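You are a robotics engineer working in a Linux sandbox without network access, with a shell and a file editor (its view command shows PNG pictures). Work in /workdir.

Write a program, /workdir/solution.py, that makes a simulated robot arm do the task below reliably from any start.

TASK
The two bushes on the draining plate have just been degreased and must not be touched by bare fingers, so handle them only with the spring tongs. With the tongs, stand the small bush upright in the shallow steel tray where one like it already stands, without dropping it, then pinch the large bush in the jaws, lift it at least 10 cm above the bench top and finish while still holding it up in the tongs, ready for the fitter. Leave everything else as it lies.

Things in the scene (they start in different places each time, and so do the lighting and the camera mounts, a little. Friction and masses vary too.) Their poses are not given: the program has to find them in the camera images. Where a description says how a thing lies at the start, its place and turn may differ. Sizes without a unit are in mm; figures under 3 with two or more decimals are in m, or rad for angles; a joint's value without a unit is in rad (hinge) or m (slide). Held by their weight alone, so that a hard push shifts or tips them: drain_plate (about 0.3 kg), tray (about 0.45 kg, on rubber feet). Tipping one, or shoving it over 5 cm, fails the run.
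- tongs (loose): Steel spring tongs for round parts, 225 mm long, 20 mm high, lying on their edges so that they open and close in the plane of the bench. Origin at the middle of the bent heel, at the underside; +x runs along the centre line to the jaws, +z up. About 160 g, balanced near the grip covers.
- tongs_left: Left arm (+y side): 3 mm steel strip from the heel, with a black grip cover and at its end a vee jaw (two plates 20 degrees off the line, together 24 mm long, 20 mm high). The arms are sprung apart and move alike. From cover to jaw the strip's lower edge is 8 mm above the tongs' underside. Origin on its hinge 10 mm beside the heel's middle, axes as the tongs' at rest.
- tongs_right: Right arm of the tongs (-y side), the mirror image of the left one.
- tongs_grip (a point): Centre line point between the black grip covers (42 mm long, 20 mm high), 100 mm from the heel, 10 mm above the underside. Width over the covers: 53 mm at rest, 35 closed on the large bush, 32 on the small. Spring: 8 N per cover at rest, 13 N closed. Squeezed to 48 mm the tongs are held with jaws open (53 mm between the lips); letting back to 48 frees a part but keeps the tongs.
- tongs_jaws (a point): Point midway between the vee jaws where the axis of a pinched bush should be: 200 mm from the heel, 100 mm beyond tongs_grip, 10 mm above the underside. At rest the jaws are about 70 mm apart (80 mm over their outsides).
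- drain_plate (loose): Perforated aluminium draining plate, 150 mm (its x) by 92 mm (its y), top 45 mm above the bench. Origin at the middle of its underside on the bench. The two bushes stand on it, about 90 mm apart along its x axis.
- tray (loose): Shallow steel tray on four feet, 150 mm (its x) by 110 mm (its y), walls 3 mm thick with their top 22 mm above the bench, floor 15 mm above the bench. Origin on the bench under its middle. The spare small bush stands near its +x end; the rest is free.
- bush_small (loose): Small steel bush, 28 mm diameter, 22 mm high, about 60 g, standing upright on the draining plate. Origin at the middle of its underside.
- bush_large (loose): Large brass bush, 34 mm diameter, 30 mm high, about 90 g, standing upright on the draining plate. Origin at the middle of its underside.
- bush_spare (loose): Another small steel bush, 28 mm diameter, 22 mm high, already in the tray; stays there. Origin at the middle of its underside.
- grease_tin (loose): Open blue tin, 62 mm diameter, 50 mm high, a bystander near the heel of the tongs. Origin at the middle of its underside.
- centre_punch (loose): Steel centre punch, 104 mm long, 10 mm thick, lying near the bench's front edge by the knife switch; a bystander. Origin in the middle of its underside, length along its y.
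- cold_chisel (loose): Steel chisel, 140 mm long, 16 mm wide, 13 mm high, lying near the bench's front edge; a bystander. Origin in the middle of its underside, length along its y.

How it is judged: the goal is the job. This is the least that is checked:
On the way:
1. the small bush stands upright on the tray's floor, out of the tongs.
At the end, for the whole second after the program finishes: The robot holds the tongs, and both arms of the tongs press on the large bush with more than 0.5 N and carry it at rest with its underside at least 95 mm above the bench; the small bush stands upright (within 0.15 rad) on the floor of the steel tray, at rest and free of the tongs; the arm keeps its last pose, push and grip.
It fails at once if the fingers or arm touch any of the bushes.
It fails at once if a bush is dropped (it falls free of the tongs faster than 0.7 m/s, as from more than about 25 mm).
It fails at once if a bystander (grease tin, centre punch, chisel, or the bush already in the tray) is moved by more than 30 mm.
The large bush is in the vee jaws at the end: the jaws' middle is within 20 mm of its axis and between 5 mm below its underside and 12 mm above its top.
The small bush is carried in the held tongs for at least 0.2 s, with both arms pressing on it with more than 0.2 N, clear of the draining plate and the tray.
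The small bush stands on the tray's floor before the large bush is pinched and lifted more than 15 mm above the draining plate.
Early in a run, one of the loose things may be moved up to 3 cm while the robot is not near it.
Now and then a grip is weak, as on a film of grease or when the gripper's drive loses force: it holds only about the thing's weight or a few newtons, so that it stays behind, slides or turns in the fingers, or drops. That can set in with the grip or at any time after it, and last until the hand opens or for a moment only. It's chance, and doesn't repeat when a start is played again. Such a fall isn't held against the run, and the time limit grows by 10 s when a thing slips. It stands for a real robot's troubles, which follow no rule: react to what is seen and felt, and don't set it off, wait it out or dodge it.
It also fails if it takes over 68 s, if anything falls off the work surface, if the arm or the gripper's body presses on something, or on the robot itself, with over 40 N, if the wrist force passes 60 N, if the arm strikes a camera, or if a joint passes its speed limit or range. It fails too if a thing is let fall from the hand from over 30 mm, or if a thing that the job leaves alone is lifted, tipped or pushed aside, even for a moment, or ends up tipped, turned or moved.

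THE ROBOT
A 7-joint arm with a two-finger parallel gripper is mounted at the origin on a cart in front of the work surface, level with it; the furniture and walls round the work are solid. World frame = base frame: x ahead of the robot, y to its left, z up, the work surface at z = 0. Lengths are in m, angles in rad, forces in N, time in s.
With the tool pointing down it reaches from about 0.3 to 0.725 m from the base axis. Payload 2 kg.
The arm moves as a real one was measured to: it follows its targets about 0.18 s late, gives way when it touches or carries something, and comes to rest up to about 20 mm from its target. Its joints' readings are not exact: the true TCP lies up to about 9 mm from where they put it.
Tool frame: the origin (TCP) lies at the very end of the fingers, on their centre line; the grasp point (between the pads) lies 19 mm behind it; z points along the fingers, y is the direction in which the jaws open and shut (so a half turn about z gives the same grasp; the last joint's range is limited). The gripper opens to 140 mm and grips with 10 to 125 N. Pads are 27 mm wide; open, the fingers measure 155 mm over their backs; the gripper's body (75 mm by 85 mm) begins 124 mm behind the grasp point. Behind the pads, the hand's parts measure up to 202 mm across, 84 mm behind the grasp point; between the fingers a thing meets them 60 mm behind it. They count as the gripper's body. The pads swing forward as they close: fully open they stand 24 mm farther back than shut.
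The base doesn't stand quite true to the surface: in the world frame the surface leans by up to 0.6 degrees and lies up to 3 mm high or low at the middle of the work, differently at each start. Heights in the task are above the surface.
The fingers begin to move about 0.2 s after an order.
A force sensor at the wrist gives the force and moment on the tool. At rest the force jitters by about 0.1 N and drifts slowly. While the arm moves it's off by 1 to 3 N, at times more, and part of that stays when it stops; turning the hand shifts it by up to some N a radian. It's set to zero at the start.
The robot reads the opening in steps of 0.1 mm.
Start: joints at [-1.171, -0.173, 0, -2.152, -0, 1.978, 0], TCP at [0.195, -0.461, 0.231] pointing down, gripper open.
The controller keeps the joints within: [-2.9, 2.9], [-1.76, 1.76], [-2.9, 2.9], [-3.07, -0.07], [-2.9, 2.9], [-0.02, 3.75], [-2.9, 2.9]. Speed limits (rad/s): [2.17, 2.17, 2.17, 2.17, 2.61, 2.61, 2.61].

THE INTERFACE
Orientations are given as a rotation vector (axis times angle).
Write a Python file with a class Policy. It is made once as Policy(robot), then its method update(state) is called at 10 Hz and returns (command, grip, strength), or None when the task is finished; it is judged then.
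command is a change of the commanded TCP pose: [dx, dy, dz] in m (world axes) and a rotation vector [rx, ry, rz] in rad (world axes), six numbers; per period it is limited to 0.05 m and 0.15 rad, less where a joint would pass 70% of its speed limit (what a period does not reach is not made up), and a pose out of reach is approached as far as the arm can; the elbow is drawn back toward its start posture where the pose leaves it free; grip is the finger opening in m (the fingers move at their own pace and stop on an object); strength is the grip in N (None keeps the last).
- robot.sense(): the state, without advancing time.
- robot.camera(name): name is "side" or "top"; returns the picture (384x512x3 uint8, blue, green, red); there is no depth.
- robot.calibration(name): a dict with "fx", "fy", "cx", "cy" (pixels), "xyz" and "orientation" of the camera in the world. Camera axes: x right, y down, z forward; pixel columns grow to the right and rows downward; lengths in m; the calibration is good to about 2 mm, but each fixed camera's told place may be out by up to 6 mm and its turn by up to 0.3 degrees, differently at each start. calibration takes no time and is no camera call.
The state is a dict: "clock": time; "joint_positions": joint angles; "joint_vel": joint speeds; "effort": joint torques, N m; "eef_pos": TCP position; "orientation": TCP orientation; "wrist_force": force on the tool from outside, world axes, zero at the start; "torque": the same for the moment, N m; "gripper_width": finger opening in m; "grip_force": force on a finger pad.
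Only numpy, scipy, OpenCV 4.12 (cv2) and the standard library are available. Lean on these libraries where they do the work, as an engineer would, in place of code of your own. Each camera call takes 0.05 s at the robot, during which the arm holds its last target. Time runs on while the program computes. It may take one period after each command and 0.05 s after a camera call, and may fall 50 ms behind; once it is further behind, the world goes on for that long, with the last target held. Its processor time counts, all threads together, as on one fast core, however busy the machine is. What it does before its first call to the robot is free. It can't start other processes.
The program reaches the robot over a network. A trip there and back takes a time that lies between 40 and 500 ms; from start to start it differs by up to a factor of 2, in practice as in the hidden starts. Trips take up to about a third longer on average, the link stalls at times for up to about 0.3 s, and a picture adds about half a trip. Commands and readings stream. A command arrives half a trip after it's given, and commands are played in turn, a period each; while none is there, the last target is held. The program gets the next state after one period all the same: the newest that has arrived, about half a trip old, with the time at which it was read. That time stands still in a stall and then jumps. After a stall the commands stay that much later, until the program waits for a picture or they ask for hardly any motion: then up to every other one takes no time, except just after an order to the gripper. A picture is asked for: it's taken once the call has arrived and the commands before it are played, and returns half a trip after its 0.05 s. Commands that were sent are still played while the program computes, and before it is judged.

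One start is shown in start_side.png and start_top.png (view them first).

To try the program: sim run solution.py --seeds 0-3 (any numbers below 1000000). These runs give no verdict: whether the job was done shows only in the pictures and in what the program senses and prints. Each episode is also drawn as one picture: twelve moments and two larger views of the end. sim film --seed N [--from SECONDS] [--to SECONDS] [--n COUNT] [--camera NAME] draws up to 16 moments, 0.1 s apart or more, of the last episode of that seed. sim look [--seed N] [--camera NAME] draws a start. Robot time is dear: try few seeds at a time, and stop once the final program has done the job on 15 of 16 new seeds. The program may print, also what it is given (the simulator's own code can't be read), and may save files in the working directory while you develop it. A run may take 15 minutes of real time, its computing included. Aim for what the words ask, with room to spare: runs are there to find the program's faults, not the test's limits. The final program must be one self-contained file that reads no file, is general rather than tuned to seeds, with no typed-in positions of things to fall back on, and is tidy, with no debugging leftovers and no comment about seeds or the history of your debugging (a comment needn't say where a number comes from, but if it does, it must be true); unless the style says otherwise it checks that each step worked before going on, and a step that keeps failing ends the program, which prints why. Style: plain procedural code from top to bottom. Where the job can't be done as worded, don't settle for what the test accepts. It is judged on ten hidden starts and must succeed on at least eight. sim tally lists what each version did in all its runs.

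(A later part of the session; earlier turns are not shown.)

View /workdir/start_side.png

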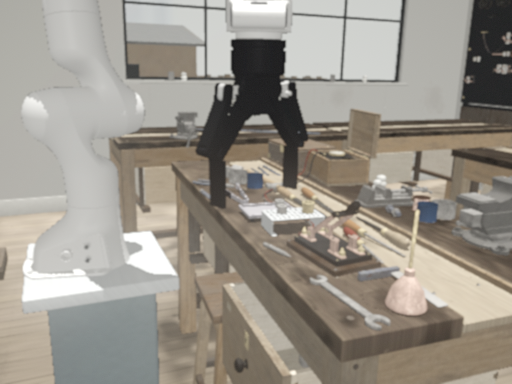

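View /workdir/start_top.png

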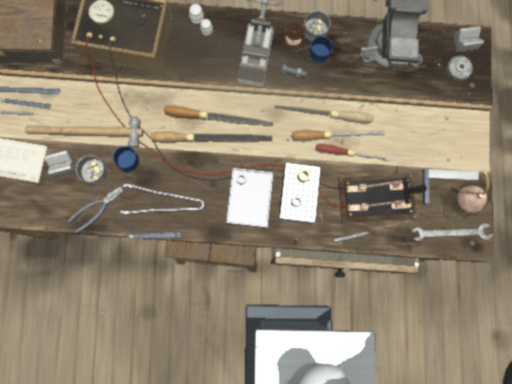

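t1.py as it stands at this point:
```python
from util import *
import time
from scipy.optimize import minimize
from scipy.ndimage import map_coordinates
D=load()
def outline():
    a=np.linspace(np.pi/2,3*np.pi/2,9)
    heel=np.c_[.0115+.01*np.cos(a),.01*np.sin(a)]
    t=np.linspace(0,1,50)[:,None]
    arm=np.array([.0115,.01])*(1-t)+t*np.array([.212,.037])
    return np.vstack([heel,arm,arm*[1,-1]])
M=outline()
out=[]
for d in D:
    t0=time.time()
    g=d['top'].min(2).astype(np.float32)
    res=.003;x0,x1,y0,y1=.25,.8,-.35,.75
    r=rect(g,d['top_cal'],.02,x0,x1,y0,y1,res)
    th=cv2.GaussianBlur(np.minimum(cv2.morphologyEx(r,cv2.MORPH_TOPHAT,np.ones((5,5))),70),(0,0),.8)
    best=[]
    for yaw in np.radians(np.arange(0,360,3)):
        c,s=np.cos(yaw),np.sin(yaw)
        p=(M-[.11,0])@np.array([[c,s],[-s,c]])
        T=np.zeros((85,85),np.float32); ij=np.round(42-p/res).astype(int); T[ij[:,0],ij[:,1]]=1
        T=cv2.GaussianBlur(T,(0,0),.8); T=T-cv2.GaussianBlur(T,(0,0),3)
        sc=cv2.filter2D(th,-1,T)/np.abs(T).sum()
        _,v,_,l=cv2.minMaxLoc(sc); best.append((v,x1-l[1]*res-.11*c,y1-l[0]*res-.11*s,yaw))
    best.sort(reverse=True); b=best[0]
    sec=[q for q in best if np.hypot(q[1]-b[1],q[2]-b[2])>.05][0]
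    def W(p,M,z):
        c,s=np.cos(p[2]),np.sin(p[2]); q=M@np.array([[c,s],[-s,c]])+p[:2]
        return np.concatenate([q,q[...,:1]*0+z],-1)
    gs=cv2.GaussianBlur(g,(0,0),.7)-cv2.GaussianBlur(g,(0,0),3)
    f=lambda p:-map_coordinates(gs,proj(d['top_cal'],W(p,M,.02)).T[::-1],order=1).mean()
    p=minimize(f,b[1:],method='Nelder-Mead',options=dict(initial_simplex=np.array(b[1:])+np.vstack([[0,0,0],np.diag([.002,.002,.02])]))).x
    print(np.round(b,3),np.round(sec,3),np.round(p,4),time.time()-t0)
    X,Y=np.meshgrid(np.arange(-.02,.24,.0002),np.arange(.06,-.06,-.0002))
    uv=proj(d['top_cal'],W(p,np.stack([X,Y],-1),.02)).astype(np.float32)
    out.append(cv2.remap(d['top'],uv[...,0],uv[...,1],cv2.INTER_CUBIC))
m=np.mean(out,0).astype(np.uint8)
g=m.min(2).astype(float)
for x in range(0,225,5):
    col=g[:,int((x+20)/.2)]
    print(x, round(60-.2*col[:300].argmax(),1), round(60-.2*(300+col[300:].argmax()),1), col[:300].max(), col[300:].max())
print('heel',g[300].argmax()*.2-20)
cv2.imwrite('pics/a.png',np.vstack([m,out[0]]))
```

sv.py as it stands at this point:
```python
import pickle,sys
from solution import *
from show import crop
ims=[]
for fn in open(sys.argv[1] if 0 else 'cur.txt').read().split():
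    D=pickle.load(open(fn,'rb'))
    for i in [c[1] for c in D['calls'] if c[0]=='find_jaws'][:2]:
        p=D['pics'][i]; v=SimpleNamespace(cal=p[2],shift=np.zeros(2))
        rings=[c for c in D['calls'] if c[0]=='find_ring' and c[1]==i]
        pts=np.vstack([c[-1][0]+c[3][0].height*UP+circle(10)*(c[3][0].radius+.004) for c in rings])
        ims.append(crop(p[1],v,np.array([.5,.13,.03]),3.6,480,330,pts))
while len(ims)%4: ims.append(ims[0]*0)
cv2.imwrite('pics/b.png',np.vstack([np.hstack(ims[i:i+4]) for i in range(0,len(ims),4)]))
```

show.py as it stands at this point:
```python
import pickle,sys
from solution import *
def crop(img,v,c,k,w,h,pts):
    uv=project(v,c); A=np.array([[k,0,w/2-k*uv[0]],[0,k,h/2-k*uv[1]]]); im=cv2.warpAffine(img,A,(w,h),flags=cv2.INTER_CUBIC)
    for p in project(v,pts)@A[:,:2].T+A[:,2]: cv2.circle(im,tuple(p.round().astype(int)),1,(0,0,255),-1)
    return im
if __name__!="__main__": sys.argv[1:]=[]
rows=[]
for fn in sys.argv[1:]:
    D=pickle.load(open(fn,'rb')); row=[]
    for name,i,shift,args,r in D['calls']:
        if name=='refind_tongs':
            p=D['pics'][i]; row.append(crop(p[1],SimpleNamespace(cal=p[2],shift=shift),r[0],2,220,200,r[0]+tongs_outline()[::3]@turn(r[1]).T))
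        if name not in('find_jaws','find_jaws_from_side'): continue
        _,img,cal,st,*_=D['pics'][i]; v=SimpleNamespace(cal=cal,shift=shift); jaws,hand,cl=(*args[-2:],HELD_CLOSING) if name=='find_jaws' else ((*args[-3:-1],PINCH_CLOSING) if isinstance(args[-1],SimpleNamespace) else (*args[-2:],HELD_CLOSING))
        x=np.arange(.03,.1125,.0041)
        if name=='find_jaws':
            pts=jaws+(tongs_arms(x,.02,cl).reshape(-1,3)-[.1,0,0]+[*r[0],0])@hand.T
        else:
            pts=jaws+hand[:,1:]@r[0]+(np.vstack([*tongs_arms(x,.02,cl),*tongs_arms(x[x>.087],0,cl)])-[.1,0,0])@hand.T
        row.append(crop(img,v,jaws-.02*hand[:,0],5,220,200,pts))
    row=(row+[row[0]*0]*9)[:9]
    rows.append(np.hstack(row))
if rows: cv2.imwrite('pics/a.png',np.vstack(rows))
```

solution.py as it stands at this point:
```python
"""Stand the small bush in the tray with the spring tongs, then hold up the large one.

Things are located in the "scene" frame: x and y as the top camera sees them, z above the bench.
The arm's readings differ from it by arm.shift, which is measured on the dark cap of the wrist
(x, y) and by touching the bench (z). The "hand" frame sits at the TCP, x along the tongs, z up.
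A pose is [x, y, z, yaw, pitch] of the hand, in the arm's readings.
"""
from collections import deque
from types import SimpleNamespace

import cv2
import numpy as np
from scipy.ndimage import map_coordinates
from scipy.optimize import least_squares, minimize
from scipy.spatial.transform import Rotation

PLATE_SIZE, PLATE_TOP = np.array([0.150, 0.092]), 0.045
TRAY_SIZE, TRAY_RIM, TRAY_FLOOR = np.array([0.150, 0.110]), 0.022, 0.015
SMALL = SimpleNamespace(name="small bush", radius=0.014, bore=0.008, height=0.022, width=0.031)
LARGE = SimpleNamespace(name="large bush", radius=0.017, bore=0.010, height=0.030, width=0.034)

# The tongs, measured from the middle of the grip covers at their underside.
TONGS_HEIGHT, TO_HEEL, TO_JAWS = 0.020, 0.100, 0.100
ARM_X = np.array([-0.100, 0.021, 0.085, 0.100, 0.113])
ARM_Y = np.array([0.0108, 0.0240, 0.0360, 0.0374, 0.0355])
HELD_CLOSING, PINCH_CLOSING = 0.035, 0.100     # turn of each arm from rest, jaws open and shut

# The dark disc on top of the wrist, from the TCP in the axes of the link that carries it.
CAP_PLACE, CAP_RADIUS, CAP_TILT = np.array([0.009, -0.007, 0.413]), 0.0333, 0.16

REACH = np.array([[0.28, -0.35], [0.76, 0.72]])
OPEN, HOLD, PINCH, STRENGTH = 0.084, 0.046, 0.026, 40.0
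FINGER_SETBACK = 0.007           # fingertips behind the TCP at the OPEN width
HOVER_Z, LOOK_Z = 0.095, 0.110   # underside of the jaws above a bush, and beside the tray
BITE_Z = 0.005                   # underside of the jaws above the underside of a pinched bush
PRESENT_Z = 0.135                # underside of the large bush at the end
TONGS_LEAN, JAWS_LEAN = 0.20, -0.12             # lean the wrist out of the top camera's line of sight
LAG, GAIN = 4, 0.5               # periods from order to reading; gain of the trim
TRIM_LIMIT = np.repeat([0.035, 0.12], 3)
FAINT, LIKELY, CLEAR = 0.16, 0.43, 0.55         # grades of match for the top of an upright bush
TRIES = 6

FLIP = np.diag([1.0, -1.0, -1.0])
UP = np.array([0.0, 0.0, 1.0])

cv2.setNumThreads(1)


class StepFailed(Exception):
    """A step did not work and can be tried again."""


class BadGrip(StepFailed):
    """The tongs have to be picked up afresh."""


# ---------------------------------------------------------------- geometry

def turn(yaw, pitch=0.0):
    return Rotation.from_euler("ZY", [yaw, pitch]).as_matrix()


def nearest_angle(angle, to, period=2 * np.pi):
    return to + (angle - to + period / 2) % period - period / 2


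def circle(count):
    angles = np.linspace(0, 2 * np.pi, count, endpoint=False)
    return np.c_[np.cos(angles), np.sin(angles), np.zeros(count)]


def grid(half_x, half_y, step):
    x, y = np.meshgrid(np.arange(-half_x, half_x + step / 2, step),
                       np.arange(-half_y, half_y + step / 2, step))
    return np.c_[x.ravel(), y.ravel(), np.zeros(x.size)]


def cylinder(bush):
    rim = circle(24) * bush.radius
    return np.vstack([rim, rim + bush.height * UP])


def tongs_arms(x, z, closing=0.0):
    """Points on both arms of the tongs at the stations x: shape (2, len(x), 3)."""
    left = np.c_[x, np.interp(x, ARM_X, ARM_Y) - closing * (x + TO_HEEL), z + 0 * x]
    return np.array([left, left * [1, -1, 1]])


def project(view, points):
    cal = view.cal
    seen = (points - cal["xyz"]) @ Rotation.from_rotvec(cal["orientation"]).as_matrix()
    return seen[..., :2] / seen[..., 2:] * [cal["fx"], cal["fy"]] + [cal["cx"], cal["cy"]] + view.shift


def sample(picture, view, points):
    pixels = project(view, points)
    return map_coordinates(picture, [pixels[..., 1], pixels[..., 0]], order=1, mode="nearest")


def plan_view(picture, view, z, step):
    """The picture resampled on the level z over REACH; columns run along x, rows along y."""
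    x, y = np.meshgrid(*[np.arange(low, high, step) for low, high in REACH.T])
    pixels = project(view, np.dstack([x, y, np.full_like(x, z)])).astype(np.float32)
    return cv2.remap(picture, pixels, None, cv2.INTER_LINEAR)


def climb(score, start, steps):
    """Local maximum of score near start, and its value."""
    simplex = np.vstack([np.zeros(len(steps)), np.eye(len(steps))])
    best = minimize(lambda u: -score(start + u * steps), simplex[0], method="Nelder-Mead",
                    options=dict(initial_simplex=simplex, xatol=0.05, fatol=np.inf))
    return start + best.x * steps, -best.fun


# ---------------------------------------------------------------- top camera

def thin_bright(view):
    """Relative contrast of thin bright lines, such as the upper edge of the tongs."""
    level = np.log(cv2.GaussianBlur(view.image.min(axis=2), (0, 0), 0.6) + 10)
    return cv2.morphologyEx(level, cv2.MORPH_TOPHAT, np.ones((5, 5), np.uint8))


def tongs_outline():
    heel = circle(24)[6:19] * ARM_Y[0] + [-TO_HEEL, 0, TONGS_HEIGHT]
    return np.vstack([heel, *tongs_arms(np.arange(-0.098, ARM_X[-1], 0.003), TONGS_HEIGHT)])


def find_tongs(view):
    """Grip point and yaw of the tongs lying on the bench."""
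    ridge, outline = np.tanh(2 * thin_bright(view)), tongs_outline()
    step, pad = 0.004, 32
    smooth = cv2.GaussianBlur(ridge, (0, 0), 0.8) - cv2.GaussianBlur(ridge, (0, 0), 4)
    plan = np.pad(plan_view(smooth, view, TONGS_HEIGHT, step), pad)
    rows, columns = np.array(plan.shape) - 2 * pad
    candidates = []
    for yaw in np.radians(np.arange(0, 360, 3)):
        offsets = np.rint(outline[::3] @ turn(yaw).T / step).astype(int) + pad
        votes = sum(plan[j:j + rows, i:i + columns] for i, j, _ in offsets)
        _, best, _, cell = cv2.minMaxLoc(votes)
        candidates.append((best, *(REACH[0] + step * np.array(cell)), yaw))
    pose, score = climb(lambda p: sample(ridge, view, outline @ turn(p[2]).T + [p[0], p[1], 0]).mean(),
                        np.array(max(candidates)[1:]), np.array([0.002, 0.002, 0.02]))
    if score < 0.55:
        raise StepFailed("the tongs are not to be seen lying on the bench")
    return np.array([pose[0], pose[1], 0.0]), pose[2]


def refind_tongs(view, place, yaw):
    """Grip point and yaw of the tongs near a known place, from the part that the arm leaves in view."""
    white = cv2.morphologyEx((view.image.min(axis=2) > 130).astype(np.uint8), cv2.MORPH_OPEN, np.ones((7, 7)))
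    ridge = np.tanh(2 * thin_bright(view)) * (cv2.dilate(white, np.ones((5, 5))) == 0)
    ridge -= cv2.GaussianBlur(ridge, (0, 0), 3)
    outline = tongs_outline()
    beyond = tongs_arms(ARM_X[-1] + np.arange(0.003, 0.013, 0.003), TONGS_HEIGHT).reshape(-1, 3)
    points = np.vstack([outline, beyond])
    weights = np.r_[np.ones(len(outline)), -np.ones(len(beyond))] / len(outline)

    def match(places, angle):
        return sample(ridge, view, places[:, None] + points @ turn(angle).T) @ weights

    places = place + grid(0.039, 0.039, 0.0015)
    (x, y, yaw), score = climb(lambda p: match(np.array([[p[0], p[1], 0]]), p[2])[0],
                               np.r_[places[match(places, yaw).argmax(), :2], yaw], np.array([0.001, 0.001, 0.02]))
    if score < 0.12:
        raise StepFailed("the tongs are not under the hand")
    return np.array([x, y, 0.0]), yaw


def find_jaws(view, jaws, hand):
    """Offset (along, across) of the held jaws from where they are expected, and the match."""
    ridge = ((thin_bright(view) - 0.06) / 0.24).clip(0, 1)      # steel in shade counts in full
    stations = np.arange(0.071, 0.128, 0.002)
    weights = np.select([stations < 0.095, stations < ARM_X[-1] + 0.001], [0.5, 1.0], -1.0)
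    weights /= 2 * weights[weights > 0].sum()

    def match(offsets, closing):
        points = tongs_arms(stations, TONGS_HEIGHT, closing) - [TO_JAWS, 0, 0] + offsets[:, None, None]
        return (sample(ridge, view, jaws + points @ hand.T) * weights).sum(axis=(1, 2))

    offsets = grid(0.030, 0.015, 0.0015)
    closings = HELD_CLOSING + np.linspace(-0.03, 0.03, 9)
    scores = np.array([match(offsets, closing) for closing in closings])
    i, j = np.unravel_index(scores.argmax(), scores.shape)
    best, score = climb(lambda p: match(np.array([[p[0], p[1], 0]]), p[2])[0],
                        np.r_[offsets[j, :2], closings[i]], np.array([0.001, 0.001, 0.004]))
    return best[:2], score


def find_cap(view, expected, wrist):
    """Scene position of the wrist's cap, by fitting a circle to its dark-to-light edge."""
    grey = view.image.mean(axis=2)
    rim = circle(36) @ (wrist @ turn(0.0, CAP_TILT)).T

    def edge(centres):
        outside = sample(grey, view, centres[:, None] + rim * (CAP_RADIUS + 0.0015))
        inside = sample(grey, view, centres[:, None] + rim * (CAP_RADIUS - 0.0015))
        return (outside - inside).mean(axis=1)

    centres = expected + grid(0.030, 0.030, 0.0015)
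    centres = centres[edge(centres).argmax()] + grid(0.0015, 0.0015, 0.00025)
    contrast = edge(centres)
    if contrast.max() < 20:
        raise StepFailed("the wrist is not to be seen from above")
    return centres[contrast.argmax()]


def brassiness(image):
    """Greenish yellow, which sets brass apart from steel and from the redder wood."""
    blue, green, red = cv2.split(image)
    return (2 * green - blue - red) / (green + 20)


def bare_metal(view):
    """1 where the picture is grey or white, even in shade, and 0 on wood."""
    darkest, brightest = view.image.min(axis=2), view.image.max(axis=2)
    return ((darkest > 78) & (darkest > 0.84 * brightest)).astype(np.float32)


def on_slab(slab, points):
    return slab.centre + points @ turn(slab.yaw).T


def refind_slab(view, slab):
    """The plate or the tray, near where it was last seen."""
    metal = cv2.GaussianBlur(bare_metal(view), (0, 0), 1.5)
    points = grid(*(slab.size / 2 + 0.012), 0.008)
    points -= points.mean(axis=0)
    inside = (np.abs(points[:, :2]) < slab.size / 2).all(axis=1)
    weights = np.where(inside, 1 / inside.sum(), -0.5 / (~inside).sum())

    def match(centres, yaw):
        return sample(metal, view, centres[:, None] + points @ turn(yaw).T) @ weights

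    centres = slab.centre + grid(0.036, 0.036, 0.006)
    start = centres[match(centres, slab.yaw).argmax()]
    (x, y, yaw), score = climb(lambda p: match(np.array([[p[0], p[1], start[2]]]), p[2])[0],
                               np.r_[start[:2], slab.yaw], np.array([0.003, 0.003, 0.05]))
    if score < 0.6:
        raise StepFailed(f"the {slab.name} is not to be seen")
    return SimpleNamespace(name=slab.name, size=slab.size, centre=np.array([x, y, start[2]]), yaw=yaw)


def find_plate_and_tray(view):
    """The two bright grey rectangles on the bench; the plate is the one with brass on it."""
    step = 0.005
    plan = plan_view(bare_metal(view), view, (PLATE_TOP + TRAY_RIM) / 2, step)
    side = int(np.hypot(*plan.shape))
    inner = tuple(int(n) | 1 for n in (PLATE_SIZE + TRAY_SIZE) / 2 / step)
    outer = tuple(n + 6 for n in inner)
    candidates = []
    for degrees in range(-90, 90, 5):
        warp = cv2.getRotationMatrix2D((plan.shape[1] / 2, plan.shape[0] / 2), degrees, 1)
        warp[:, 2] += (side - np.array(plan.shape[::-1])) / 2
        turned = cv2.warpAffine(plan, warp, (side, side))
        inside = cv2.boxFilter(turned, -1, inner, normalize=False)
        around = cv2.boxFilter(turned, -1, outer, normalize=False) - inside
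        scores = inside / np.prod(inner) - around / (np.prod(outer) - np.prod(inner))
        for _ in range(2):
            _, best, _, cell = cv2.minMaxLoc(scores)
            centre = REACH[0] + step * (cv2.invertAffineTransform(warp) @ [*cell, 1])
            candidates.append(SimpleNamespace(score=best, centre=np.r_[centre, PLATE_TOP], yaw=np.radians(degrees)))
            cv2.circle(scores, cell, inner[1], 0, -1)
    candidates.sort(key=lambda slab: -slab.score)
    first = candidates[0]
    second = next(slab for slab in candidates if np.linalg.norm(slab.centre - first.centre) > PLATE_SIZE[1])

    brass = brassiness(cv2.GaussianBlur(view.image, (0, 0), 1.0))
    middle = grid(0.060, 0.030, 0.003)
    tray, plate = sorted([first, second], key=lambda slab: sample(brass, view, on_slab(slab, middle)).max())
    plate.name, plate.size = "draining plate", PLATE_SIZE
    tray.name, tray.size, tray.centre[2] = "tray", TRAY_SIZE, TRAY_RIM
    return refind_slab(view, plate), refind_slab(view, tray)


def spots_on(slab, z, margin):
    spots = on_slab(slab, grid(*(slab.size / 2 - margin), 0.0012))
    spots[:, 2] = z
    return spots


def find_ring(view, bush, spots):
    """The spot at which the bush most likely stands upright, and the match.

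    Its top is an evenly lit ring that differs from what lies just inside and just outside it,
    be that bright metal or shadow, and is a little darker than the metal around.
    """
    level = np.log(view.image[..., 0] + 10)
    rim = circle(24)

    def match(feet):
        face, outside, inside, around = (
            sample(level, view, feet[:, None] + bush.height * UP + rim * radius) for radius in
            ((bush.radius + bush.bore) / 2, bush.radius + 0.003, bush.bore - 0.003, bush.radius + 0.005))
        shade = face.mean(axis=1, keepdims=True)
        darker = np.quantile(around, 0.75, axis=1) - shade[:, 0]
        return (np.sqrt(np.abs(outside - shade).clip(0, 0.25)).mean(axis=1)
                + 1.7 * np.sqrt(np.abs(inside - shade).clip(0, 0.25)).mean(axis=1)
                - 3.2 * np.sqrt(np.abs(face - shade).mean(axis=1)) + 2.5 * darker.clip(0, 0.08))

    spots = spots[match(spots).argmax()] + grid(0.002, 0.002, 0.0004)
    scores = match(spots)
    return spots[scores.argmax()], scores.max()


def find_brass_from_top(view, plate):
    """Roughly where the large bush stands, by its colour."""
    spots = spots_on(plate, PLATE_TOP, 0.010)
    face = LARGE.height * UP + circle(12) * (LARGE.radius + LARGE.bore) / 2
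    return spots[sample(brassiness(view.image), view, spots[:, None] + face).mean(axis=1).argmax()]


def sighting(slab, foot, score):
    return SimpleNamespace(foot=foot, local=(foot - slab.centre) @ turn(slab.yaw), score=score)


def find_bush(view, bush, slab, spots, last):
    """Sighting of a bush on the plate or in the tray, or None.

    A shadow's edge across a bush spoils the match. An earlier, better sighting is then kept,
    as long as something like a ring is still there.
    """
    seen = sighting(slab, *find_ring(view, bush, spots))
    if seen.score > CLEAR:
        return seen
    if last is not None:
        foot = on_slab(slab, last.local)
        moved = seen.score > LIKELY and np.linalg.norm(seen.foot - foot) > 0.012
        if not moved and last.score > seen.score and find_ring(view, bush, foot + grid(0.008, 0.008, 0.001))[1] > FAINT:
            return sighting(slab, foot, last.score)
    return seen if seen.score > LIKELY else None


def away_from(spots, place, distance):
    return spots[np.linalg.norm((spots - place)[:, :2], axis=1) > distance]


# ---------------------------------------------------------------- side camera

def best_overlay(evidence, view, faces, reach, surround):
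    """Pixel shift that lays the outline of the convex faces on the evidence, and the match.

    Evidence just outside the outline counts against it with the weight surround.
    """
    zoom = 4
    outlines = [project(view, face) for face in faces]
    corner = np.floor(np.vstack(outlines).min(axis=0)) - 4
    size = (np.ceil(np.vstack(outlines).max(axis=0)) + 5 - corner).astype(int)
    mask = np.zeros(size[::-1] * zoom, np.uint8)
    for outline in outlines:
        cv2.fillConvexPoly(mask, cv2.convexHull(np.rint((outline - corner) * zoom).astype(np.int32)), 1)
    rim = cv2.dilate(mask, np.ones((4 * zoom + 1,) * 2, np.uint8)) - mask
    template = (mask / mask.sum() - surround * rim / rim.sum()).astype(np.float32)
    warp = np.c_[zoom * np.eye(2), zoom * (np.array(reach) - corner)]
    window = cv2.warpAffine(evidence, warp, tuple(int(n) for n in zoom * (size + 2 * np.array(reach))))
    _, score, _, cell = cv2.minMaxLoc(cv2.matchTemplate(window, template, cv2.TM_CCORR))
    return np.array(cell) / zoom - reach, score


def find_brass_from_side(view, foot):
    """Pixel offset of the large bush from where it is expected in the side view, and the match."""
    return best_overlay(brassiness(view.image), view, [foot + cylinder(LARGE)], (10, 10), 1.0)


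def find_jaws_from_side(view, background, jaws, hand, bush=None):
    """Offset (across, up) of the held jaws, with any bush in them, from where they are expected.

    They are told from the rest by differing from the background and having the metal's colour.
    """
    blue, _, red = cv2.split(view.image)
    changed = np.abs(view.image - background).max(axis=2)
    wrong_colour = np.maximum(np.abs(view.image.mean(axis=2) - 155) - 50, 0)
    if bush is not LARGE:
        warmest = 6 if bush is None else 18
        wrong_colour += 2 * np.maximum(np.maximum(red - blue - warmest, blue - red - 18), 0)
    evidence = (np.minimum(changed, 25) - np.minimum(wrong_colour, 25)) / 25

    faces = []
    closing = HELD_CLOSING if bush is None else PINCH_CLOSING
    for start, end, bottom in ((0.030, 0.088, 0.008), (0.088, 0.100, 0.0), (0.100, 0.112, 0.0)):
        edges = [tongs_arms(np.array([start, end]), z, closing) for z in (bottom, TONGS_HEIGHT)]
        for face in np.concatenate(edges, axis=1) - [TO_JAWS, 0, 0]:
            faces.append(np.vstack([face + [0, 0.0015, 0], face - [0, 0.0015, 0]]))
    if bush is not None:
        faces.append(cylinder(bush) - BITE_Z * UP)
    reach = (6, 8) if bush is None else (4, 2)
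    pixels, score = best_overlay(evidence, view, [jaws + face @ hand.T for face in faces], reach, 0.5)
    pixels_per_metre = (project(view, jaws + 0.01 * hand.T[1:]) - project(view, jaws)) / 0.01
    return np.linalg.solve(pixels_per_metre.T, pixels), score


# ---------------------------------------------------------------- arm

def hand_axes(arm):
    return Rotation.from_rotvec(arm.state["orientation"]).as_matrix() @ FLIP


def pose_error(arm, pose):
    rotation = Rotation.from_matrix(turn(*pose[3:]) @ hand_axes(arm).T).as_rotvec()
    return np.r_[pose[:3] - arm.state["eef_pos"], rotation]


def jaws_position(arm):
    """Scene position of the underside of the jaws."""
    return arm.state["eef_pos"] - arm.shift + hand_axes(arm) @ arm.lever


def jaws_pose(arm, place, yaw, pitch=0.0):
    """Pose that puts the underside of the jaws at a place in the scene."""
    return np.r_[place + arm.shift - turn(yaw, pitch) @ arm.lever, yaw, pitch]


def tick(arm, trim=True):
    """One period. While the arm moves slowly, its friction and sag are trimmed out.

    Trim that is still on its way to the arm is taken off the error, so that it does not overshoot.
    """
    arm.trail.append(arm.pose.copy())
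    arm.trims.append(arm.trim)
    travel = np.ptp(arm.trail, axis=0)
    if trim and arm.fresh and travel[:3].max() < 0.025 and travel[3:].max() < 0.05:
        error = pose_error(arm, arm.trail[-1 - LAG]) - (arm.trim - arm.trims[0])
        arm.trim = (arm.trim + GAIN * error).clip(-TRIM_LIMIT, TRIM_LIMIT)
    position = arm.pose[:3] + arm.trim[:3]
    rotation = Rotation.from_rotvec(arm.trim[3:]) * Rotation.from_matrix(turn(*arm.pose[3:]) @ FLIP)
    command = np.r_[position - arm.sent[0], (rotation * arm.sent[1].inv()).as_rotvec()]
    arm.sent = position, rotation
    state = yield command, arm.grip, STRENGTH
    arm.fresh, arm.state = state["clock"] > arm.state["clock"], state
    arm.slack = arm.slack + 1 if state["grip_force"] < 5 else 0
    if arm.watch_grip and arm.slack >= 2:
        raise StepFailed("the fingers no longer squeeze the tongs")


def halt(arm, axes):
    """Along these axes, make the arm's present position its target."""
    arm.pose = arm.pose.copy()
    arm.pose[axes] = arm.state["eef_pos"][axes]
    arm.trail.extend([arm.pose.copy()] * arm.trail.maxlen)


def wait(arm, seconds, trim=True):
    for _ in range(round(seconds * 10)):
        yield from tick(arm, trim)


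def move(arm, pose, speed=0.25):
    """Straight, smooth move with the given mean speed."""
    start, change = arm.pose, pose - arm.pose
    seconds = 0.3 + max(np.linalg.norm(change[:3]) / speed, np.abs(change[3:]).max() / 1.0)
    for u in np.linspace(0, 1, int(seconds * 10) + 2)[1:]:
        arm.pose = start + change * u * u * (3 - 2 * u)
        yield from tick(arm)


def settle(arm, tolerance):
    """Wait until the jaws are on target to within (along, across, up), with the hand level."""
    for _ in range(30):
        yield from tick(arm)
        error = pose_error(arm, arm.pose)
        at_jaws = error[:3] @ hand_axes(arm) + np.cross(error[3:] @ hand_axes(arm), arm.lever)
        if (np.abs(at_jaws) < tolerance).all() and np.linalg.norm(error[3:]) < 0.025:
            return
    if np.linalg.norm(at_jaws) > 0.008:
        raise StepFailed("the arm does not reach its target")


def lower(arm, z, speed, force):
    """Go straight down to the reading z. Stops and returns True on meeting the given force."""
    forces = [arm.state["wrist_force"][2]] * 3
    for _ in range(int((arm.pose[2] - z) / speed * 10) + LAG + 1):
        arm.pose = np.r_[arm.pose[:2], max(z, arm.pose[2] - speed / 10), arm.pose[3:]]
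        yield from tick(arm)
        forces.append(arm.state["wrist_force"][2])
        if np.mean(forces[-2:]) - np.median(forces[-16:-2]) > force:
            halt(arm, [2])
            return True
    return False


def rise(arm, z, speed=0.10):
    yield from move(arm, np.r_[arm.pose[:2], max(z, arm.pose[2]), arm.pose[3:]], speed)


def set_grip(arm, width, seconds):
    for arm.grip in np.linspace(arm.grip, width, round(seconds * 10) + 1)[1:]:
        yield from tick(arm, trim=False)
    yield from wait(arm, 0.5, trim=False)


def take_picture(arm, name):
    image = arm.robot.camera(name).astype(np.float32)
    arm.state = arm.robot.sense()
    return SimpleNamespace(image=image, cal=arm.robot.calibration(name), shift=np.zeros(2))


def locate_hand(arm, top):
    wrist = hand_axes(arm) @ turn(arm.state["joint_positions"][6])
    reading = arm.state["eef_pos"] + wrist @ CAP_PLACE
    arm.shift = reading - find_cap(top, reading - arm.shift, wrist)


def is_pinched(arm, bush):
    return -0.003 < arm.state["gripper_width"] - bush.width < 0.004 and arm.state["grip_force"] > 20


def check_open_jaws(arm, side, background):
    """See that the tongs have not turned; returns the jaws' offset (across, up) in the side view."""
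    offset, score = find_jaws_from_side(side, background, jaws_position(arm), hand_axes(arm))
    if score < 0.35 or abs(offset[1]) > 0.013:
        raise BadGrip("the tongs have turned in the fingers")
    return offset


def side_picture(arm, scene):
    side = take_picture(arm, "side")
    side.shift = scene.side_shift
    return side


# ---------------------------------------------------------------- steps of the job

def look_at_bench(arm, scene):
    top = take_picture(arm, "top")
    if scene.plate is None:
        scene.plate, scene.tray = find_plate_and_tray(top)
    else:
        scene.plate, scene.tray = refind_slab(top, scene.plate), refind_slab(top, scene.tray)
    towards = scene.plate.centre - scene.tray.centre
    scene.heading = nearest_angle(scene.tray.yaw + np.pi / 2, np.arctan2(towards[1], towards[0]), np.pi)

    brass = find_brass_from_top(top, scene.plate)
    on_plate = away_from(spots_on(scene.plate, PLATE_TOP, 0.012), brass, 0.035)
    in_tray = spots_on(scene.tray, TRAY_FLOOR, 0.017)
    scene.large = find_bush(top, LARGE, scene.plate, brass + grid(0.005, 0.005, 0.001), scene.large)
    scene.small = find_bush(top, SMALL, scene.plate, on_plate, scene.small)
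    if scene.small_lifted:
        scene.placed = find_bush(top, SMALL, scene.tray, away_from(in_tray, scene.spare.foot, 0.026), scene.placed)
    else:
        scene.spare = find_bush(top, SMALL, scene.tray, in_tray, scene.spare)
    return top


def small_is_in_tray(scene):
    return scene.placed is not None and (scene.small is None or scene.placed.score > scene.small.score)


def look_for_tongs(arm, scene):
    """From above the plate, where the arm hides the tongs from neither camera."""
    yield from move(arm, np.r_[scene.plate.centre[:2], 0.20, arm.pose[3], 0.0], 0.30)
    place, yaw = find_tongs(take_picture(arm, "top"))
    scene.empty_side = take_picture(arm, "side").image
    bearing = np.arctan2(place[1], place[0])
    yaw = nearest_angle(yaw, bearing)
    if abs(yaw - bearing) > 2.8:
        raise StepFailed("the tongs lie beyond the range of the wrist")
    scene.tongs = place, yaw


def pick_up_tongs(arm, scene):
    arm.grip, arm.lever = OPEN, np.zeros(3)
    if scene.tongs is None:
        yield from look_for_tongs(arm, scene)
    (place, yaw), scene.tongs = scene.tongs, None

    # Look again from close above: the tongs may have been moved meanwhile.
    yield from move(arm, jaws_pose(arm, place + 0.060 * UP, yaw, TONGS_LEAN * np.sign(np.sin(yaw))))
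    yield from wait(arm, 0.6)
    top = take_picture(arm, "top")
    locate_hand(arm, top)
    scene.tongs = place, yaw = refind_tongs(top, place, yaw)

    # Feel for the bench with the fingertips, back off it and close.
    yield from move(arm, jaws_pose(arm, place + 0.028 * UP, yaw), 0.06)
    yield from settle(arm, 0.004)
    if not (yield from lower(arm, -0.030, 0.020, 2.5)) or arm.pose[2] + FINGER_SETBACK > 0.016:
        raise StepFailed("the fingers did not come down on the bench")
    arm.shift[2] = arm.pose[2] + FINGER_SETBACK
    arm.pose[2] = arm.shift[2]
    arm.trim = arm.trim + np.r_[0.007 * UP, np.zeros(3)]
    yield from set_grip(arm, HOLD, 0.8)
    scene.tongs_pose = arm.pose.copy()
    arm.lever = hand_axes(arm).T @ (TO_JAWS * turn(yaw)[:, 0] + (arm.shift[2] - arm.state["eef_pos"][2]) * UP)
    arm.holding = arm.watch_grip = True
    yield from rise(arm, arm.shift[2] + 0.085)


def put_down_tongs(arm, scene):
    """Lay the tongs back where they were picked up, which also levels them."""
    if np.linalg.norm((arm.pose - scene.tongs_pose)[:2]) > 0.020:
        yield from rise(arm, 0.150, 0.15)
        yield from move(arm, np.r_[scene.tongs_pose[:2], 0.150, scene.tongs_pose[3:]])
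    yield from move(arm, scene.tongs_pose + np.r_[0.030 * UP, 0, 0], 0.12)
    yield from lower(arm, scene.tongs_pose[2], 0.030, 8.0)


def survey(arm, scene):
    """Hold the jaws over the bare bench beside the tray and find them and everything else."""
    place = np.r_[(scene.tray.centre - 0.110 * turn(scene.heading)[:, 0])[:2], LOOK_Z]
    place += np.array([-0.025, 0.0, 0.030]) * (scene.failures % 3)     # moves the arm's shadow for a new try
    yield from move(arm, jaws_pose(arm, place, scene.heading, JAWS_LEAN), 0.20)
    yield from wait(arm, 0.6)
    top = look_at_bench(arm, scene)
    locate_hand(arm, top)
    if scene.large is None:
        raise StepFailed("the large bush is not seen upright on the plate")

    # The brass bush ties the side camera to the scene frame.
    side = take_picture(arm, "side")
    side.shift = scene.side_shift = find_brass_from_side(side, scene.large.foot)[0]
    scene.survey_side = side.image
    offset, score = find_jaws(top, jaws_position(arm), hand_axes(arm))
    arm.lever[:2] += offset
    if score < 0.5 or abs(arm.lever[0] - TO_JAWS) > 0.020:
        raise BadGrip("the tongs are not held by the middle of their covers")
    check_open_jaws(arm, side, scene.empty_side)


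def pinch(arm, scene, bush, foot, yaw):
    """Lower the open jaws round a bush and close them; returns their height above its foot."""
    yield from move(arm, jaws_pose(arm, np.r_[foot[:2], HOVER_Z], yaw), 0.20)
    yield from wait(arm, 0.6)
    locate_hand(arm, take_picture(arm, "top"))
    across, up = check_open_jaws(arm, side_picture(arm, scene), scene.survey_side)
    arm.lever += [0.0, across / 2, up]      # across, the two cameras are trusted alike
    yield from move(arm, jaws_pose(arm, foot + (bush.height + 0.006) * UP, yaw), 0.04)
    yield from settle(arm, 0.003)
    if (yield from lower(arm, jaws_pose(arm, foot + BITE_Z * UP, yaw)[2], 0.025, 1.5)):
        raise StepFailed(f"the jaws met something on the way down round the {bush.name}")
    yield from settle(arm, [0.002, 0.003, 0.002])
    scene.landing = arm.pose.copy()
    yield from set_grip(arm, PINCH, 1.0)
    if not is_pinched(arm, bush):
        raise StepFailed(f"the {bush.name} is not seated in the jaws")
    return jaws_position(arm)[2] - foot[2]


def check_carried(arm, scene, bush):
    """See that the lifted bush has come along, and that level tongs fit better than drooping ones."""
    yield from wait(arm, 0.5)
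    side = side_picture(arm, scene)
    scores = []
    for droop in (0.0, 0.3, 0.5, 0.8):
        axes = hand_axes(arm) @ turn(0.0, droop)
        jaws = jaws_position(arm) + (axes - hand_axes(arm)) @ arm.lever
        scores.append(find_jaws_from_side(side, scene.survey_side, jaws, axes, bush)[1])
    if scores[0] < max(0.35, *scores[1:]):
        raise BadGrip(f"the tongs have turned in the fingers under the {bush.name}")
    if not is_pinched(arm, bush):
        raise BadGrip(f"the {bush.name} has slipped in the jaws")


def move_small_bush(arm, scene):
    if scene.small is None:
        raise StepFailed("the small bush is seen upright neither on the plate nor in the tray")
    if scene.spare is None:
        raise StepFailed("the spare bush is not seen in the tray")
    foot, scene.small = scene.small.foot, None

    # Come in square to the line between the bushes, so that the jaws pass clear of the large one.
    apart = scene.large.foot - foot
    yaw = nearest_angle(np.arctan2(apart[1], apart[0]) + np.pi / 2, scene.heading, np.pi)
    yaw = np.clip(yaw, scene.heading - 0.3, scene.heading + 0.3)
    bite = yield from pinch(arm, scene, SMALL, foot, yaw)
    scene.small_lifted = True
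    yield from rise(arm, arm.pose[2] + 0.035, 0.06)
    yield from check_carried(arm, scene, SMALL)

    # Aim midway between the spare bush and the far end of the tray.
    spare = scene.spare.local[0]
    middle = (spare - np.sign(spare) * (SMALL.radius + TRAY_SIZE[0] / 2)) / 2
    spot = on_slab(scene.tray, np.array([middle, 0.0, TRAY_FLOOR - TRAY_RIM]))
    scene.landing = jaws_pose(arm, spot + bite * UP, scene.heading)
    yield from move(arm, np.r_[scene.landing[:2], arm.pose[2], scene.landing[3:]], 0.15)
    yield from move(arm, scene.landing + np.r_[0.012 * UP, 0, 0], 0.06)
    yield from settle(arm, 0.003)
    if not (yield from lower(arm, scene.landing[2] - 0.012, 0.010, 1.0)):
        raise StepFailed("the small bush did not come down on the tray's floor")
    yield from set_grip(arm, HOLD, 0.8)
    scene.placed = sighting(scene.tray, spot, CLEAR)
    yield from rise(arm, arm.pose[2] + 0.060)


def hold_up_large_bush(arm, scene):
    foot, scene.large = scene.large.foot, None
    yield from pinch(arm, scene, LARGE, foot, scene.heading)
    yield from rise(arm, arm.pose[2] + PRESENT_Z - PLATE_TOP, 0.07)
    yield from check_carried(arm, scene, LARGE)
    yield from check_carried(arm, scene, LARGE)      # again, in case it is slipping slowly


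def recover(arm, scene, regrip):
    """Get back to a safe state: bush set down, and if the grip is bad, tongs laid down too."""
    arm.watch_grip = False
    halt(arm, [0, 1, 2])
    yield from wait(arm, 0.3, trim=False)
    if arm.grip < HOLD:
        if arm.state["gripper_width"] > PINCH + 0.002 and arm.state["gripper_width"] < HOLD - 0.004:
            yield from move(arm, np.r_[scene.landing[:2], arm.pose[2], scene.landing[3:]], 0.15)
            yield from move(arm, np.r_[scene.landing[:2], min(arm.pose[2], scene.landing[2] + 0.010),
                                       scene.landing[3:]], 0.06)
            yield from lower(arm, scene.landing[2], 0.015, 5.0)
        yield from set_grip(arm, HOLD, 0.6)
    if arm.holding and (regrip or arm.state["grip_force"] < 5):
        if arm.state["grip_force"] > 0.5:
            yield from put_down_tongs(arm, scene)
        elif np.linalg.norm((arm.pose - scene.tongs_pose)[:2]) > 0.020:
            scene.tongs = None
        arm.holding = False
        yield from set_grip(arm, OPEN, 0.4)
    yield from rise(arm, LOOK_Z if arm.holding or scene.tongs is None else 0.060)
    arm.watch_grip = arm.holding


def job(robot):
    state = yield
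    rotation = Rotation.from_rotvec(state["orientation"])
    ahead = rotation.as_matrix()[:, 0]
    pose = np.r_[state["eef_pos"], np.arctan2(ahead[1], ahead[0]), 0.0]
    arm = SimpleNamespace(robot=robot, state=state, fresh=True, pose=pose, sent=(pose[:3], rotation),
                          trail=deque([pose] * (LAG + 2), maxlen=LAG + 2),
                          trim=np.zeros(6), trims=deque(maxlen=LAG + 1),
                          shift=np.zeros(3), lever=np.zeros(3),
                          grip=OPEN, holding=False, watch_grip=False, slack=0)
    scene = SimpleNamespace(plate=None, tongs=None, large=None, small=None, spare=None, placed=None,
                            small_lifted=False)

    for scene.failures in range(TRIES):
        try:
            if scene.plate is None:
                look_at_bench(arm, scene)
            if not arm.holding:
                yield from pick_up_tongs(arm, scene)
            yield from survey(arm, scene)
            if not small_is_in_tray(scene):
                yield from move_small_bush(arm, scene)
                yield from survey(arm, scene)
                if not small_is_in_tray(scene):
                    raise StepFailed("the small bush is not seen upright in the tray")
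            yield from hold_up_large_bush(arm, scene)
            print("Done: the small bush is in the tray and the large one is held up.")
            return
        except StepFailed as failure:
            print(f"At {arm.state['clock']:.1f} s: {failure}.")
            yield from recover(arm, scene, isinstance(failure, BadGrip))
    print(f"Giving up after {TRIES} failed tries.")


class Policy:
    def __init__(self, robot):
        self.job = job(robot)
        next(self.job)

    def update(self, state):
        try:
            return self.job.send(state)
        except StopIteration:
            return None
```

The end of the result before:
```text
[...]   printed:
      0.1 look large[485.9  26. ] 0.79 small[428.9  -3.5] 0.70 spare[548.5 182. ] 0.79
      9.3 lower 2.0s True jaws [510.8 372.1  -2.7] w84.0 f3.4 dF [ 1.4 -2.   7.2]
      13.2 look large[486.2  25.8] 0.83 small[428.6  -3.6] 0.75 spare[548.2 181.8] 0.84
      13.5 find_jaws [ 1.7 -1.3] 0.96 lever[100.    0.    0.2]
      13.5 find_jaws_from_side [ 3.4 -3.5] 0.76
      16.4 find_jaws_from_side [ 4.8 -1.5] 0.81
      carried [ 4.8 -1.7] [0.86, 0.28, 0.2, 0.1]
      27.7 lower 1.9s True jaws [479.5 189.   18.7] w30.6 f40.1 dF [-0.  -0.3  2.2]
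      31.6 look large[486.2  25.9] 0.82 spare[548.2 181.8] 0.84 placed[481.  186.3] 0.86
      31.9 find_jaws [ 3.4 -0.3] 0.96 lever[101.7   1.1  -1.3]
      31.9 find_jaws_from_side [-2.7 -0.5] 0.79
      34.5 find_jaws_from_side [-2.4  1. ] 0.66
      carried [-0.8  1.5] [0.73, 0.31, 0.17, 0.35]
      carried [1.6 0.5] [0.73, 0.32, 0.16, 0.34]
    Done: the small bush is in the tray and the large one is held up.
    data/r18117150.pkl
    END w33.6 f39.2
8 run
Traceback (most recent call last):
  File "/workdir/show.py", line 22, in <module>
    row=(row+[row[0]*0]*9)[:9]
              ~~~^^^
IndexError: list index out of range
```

```bash
cd /workdir; python3 - <<'E'
s=open('solution.py').read()
def between(a,b,new):
    global s
    i=s.index(a); j=s.index(b,i); s=s[:i]+new+s[j:]
def rep(a,b):
    global s
    assert a in s,a
    s=s.replace(a,b)
rep("import least_squares, minimize","import minimize")
rep("A pose is [x, y, z, yaw, pitch] of the hand, in the arm's readings.","A pose is [x, y, z, yaw, pitch] of the hand, in the arm's readings. The gripper takes the tongs\neither way round: arm.twist, 0 or pi, is the hand's yaw less the tool's.")
rep('''.as_matrix() @ FLIP


def pose_error''','''.as_matrix() @ FLIP @ turn(arm.twist)


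def pose_error''')
rep('''    return np.r_[place + arm.shift - turn(yaw''','''    yaw = nearest_angle(yaw, bearing(place) + arm.twist)
    return np.r_[place + arm.shift - turn(yaw''')
rep("    rotation = Rotation.from_rotvec(arm.trim[3:]) * Rotation.from_matrix(turn(*arm.pose[3:]) @ FLIP)","    tool = turn(*arm.pose[3:]) @ turn(-arm.twist) @ FLIP\n    rotation = Rotation.from_rotvec(arm.trim[3:]) * Rotation.from_matrix(tool)")
rep('turn(arm.state["joint_positions"][6])','turn(arm.state["joint_positions"][6] - arm.twist)')
rep("def circle(","def bearing(vector):\n    return np.arctan2(vector[1], vector[0])\n\n\ndef circle(")
between("    towards = scene.plate.centre","\n    brass = find_brass_from_top","    scene.heading = nearest_angle(scene.tray.yaw + np.pi / 2, bearing(scene.plate.centre - scene.tray.centre), np.pi)\n")
between("    bearing = np.arctan2(place[1]","def pick_up_tongs",'''    scene.tongs = place, yaw

    # Take them the way round that needs less turning and keeps the last joint well within its range.
    def turning(twist):
        grasp = nearest_angle(yaw - twist, bearing(place))
        work = nearest_angle(scene.heading - twist, bearing(scene.plate.centre))
        if abs(grasp - bearing(place)) > 2.5:
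            return np.inf
        return abs(grasp - (arm.pose[3] - arm.twist)) + abs(work - grasp)

    twist = min((0.0, np.pi), key=turning)
    arm.pose[3] += twist - arm.twist
    arm.twist = twist
    halt(arm, [])


''')
between("    apart = scene.large.foot - foot","    yaw = np.clip","    yaw = nearest_angle(bearing(scene.large.foot - foot) + np.pi / 2, scene.heading, np.pi)\n")
rep('''    ahead = rotation.as_matrix()[:, 0]
    pose = np.r_[state["eef_pos"], np.arctan2(ahead[1], ahead[0]), 0.0]''','''    pose = np.r_[state["eef_pos"], bearing(rotation.as_matrix()[:, 0]), 0.0]''')
rep("lever=np.zeros(3),\n","lever=np.zeros(3), twist=0.0,\n")
between("def halt(","def wait(",'''def restart_at(arm, pose):
    """Take the pose as the target at once, with no move left for the arm to catch up on."""
    arm.pose = pose
    arm.trail.extend([pose.copy()] * arm.trail.maxlen)


''')
rep("    arm.pose[3] += twist - arm.twist\n    arm.twist = twist\n    halt(arm, [])\n","    restart_at(arm, arm.pose + [0, 0, 0, twist - arm.twist, 0])\n    arm.twist = twist\n")
rep("halt(arm, [2])",'restart_at(arm, np.r_[arm.pose[:2], arm.state["eef_pos"][2], arm.pose[3:]])')
rep("halt(arm, [0, 1, 2])",'restart_at(arm, np.r_[arm.state["eef_pos"], arm.pose[3:]])')
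rep('if arm.state["gripper_width"] > PINCH + 0.002 and arm.state["gripper_width"] < HOLD - 0.004:','if PINCH + 0.002 < arm.state["gripper_width"] < HOLD - 0.004:')
open('solution.py','w').write(s)
E
sed -i 's/    row=(row+/    if not row: continue\n    row=(row+/' show.py; sed -i 's/^if __name__!="__main__": sys.argv\[1:\]=\[\]//; s/^for fn in sys.argv\[1:\]:/for fn in (sys.argv[1:] if __name__=="__main__" else []):/' show.py
cat > t14.py <<'E'
import pickle,sys
from solution import *
from show import crop
ims=[]
D=pickle.load(open('data/r17980069.pkl','rb'))
for name,i,shift,args,r in D['calls']:
    p=D['pics'][i]; v=SimpleNamespace(cal=p[2],shift=shift)
    if name=='find_brass_from_side':
        print(r); v.shift=r[0]; ims.append(crop(p[1],v,args[0]+.02*UP,8,380,380,args[0]+cylinder(LARGE)))
    if name=='find_jaws_from_side' and p[3]['clock']>36:
        j,H=args[:2]; x=np.arange(.03,.1125,.006); cl=HELD_CLOSING if len(args)==2 else PINCH_CLOSING
        ims.append(crop(p[1],v,j,8,380,380,j+(np.vstack([*tongs_arms(x,.02,cl),*tongs_arms(x[x>.087],0,cl)])-[.1,0,0])@H.T))
ims=ims[:4]
D=pickle.load(open('data/r18102509.pkl','rb'))
for name,i,shift,args,r in D['calls']:
    p=D['pics'][i]; v=SimpleNamespace(cal=p[2],shift=shift)
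    if name=='find_ring' and args[0].name==SMALL.name and r[0][2]>.04 and p[3]['clock']<20:
        ims.append(crop(p[1],v,np.array([.547,.025,.067]),14,380,380,r[0]+.022*UP+circle(24)*.014))
D=pickle.load(open('data/r17917126.pkl','rb'))
p=D['pics'][[c[1] for c in D['calls'] if c[0]=='find_jaws'][1]]; v=SimpleNamespace(cal=p[2],shift=np.zeros(2))
ims.append(crop(p[1],v,np.array([.48,.19,.037]),6,380,380,np.array([.4571,.1808,.037])+circle(24)*.014))
ims+=[ims[0]*0]*8
cv2.imwrite('pics/b.png',np.vstack([np.hstack(ims[:4]),np.hstack(ims[4:8])]))
E
python3 t14.py
```

View /workdir/pics/b.png

```text
(array([ 0.5 , -1.75]), 0.07636919617652893)
(array([ 0.25, -1.75]), 0.07561565935611725)
```

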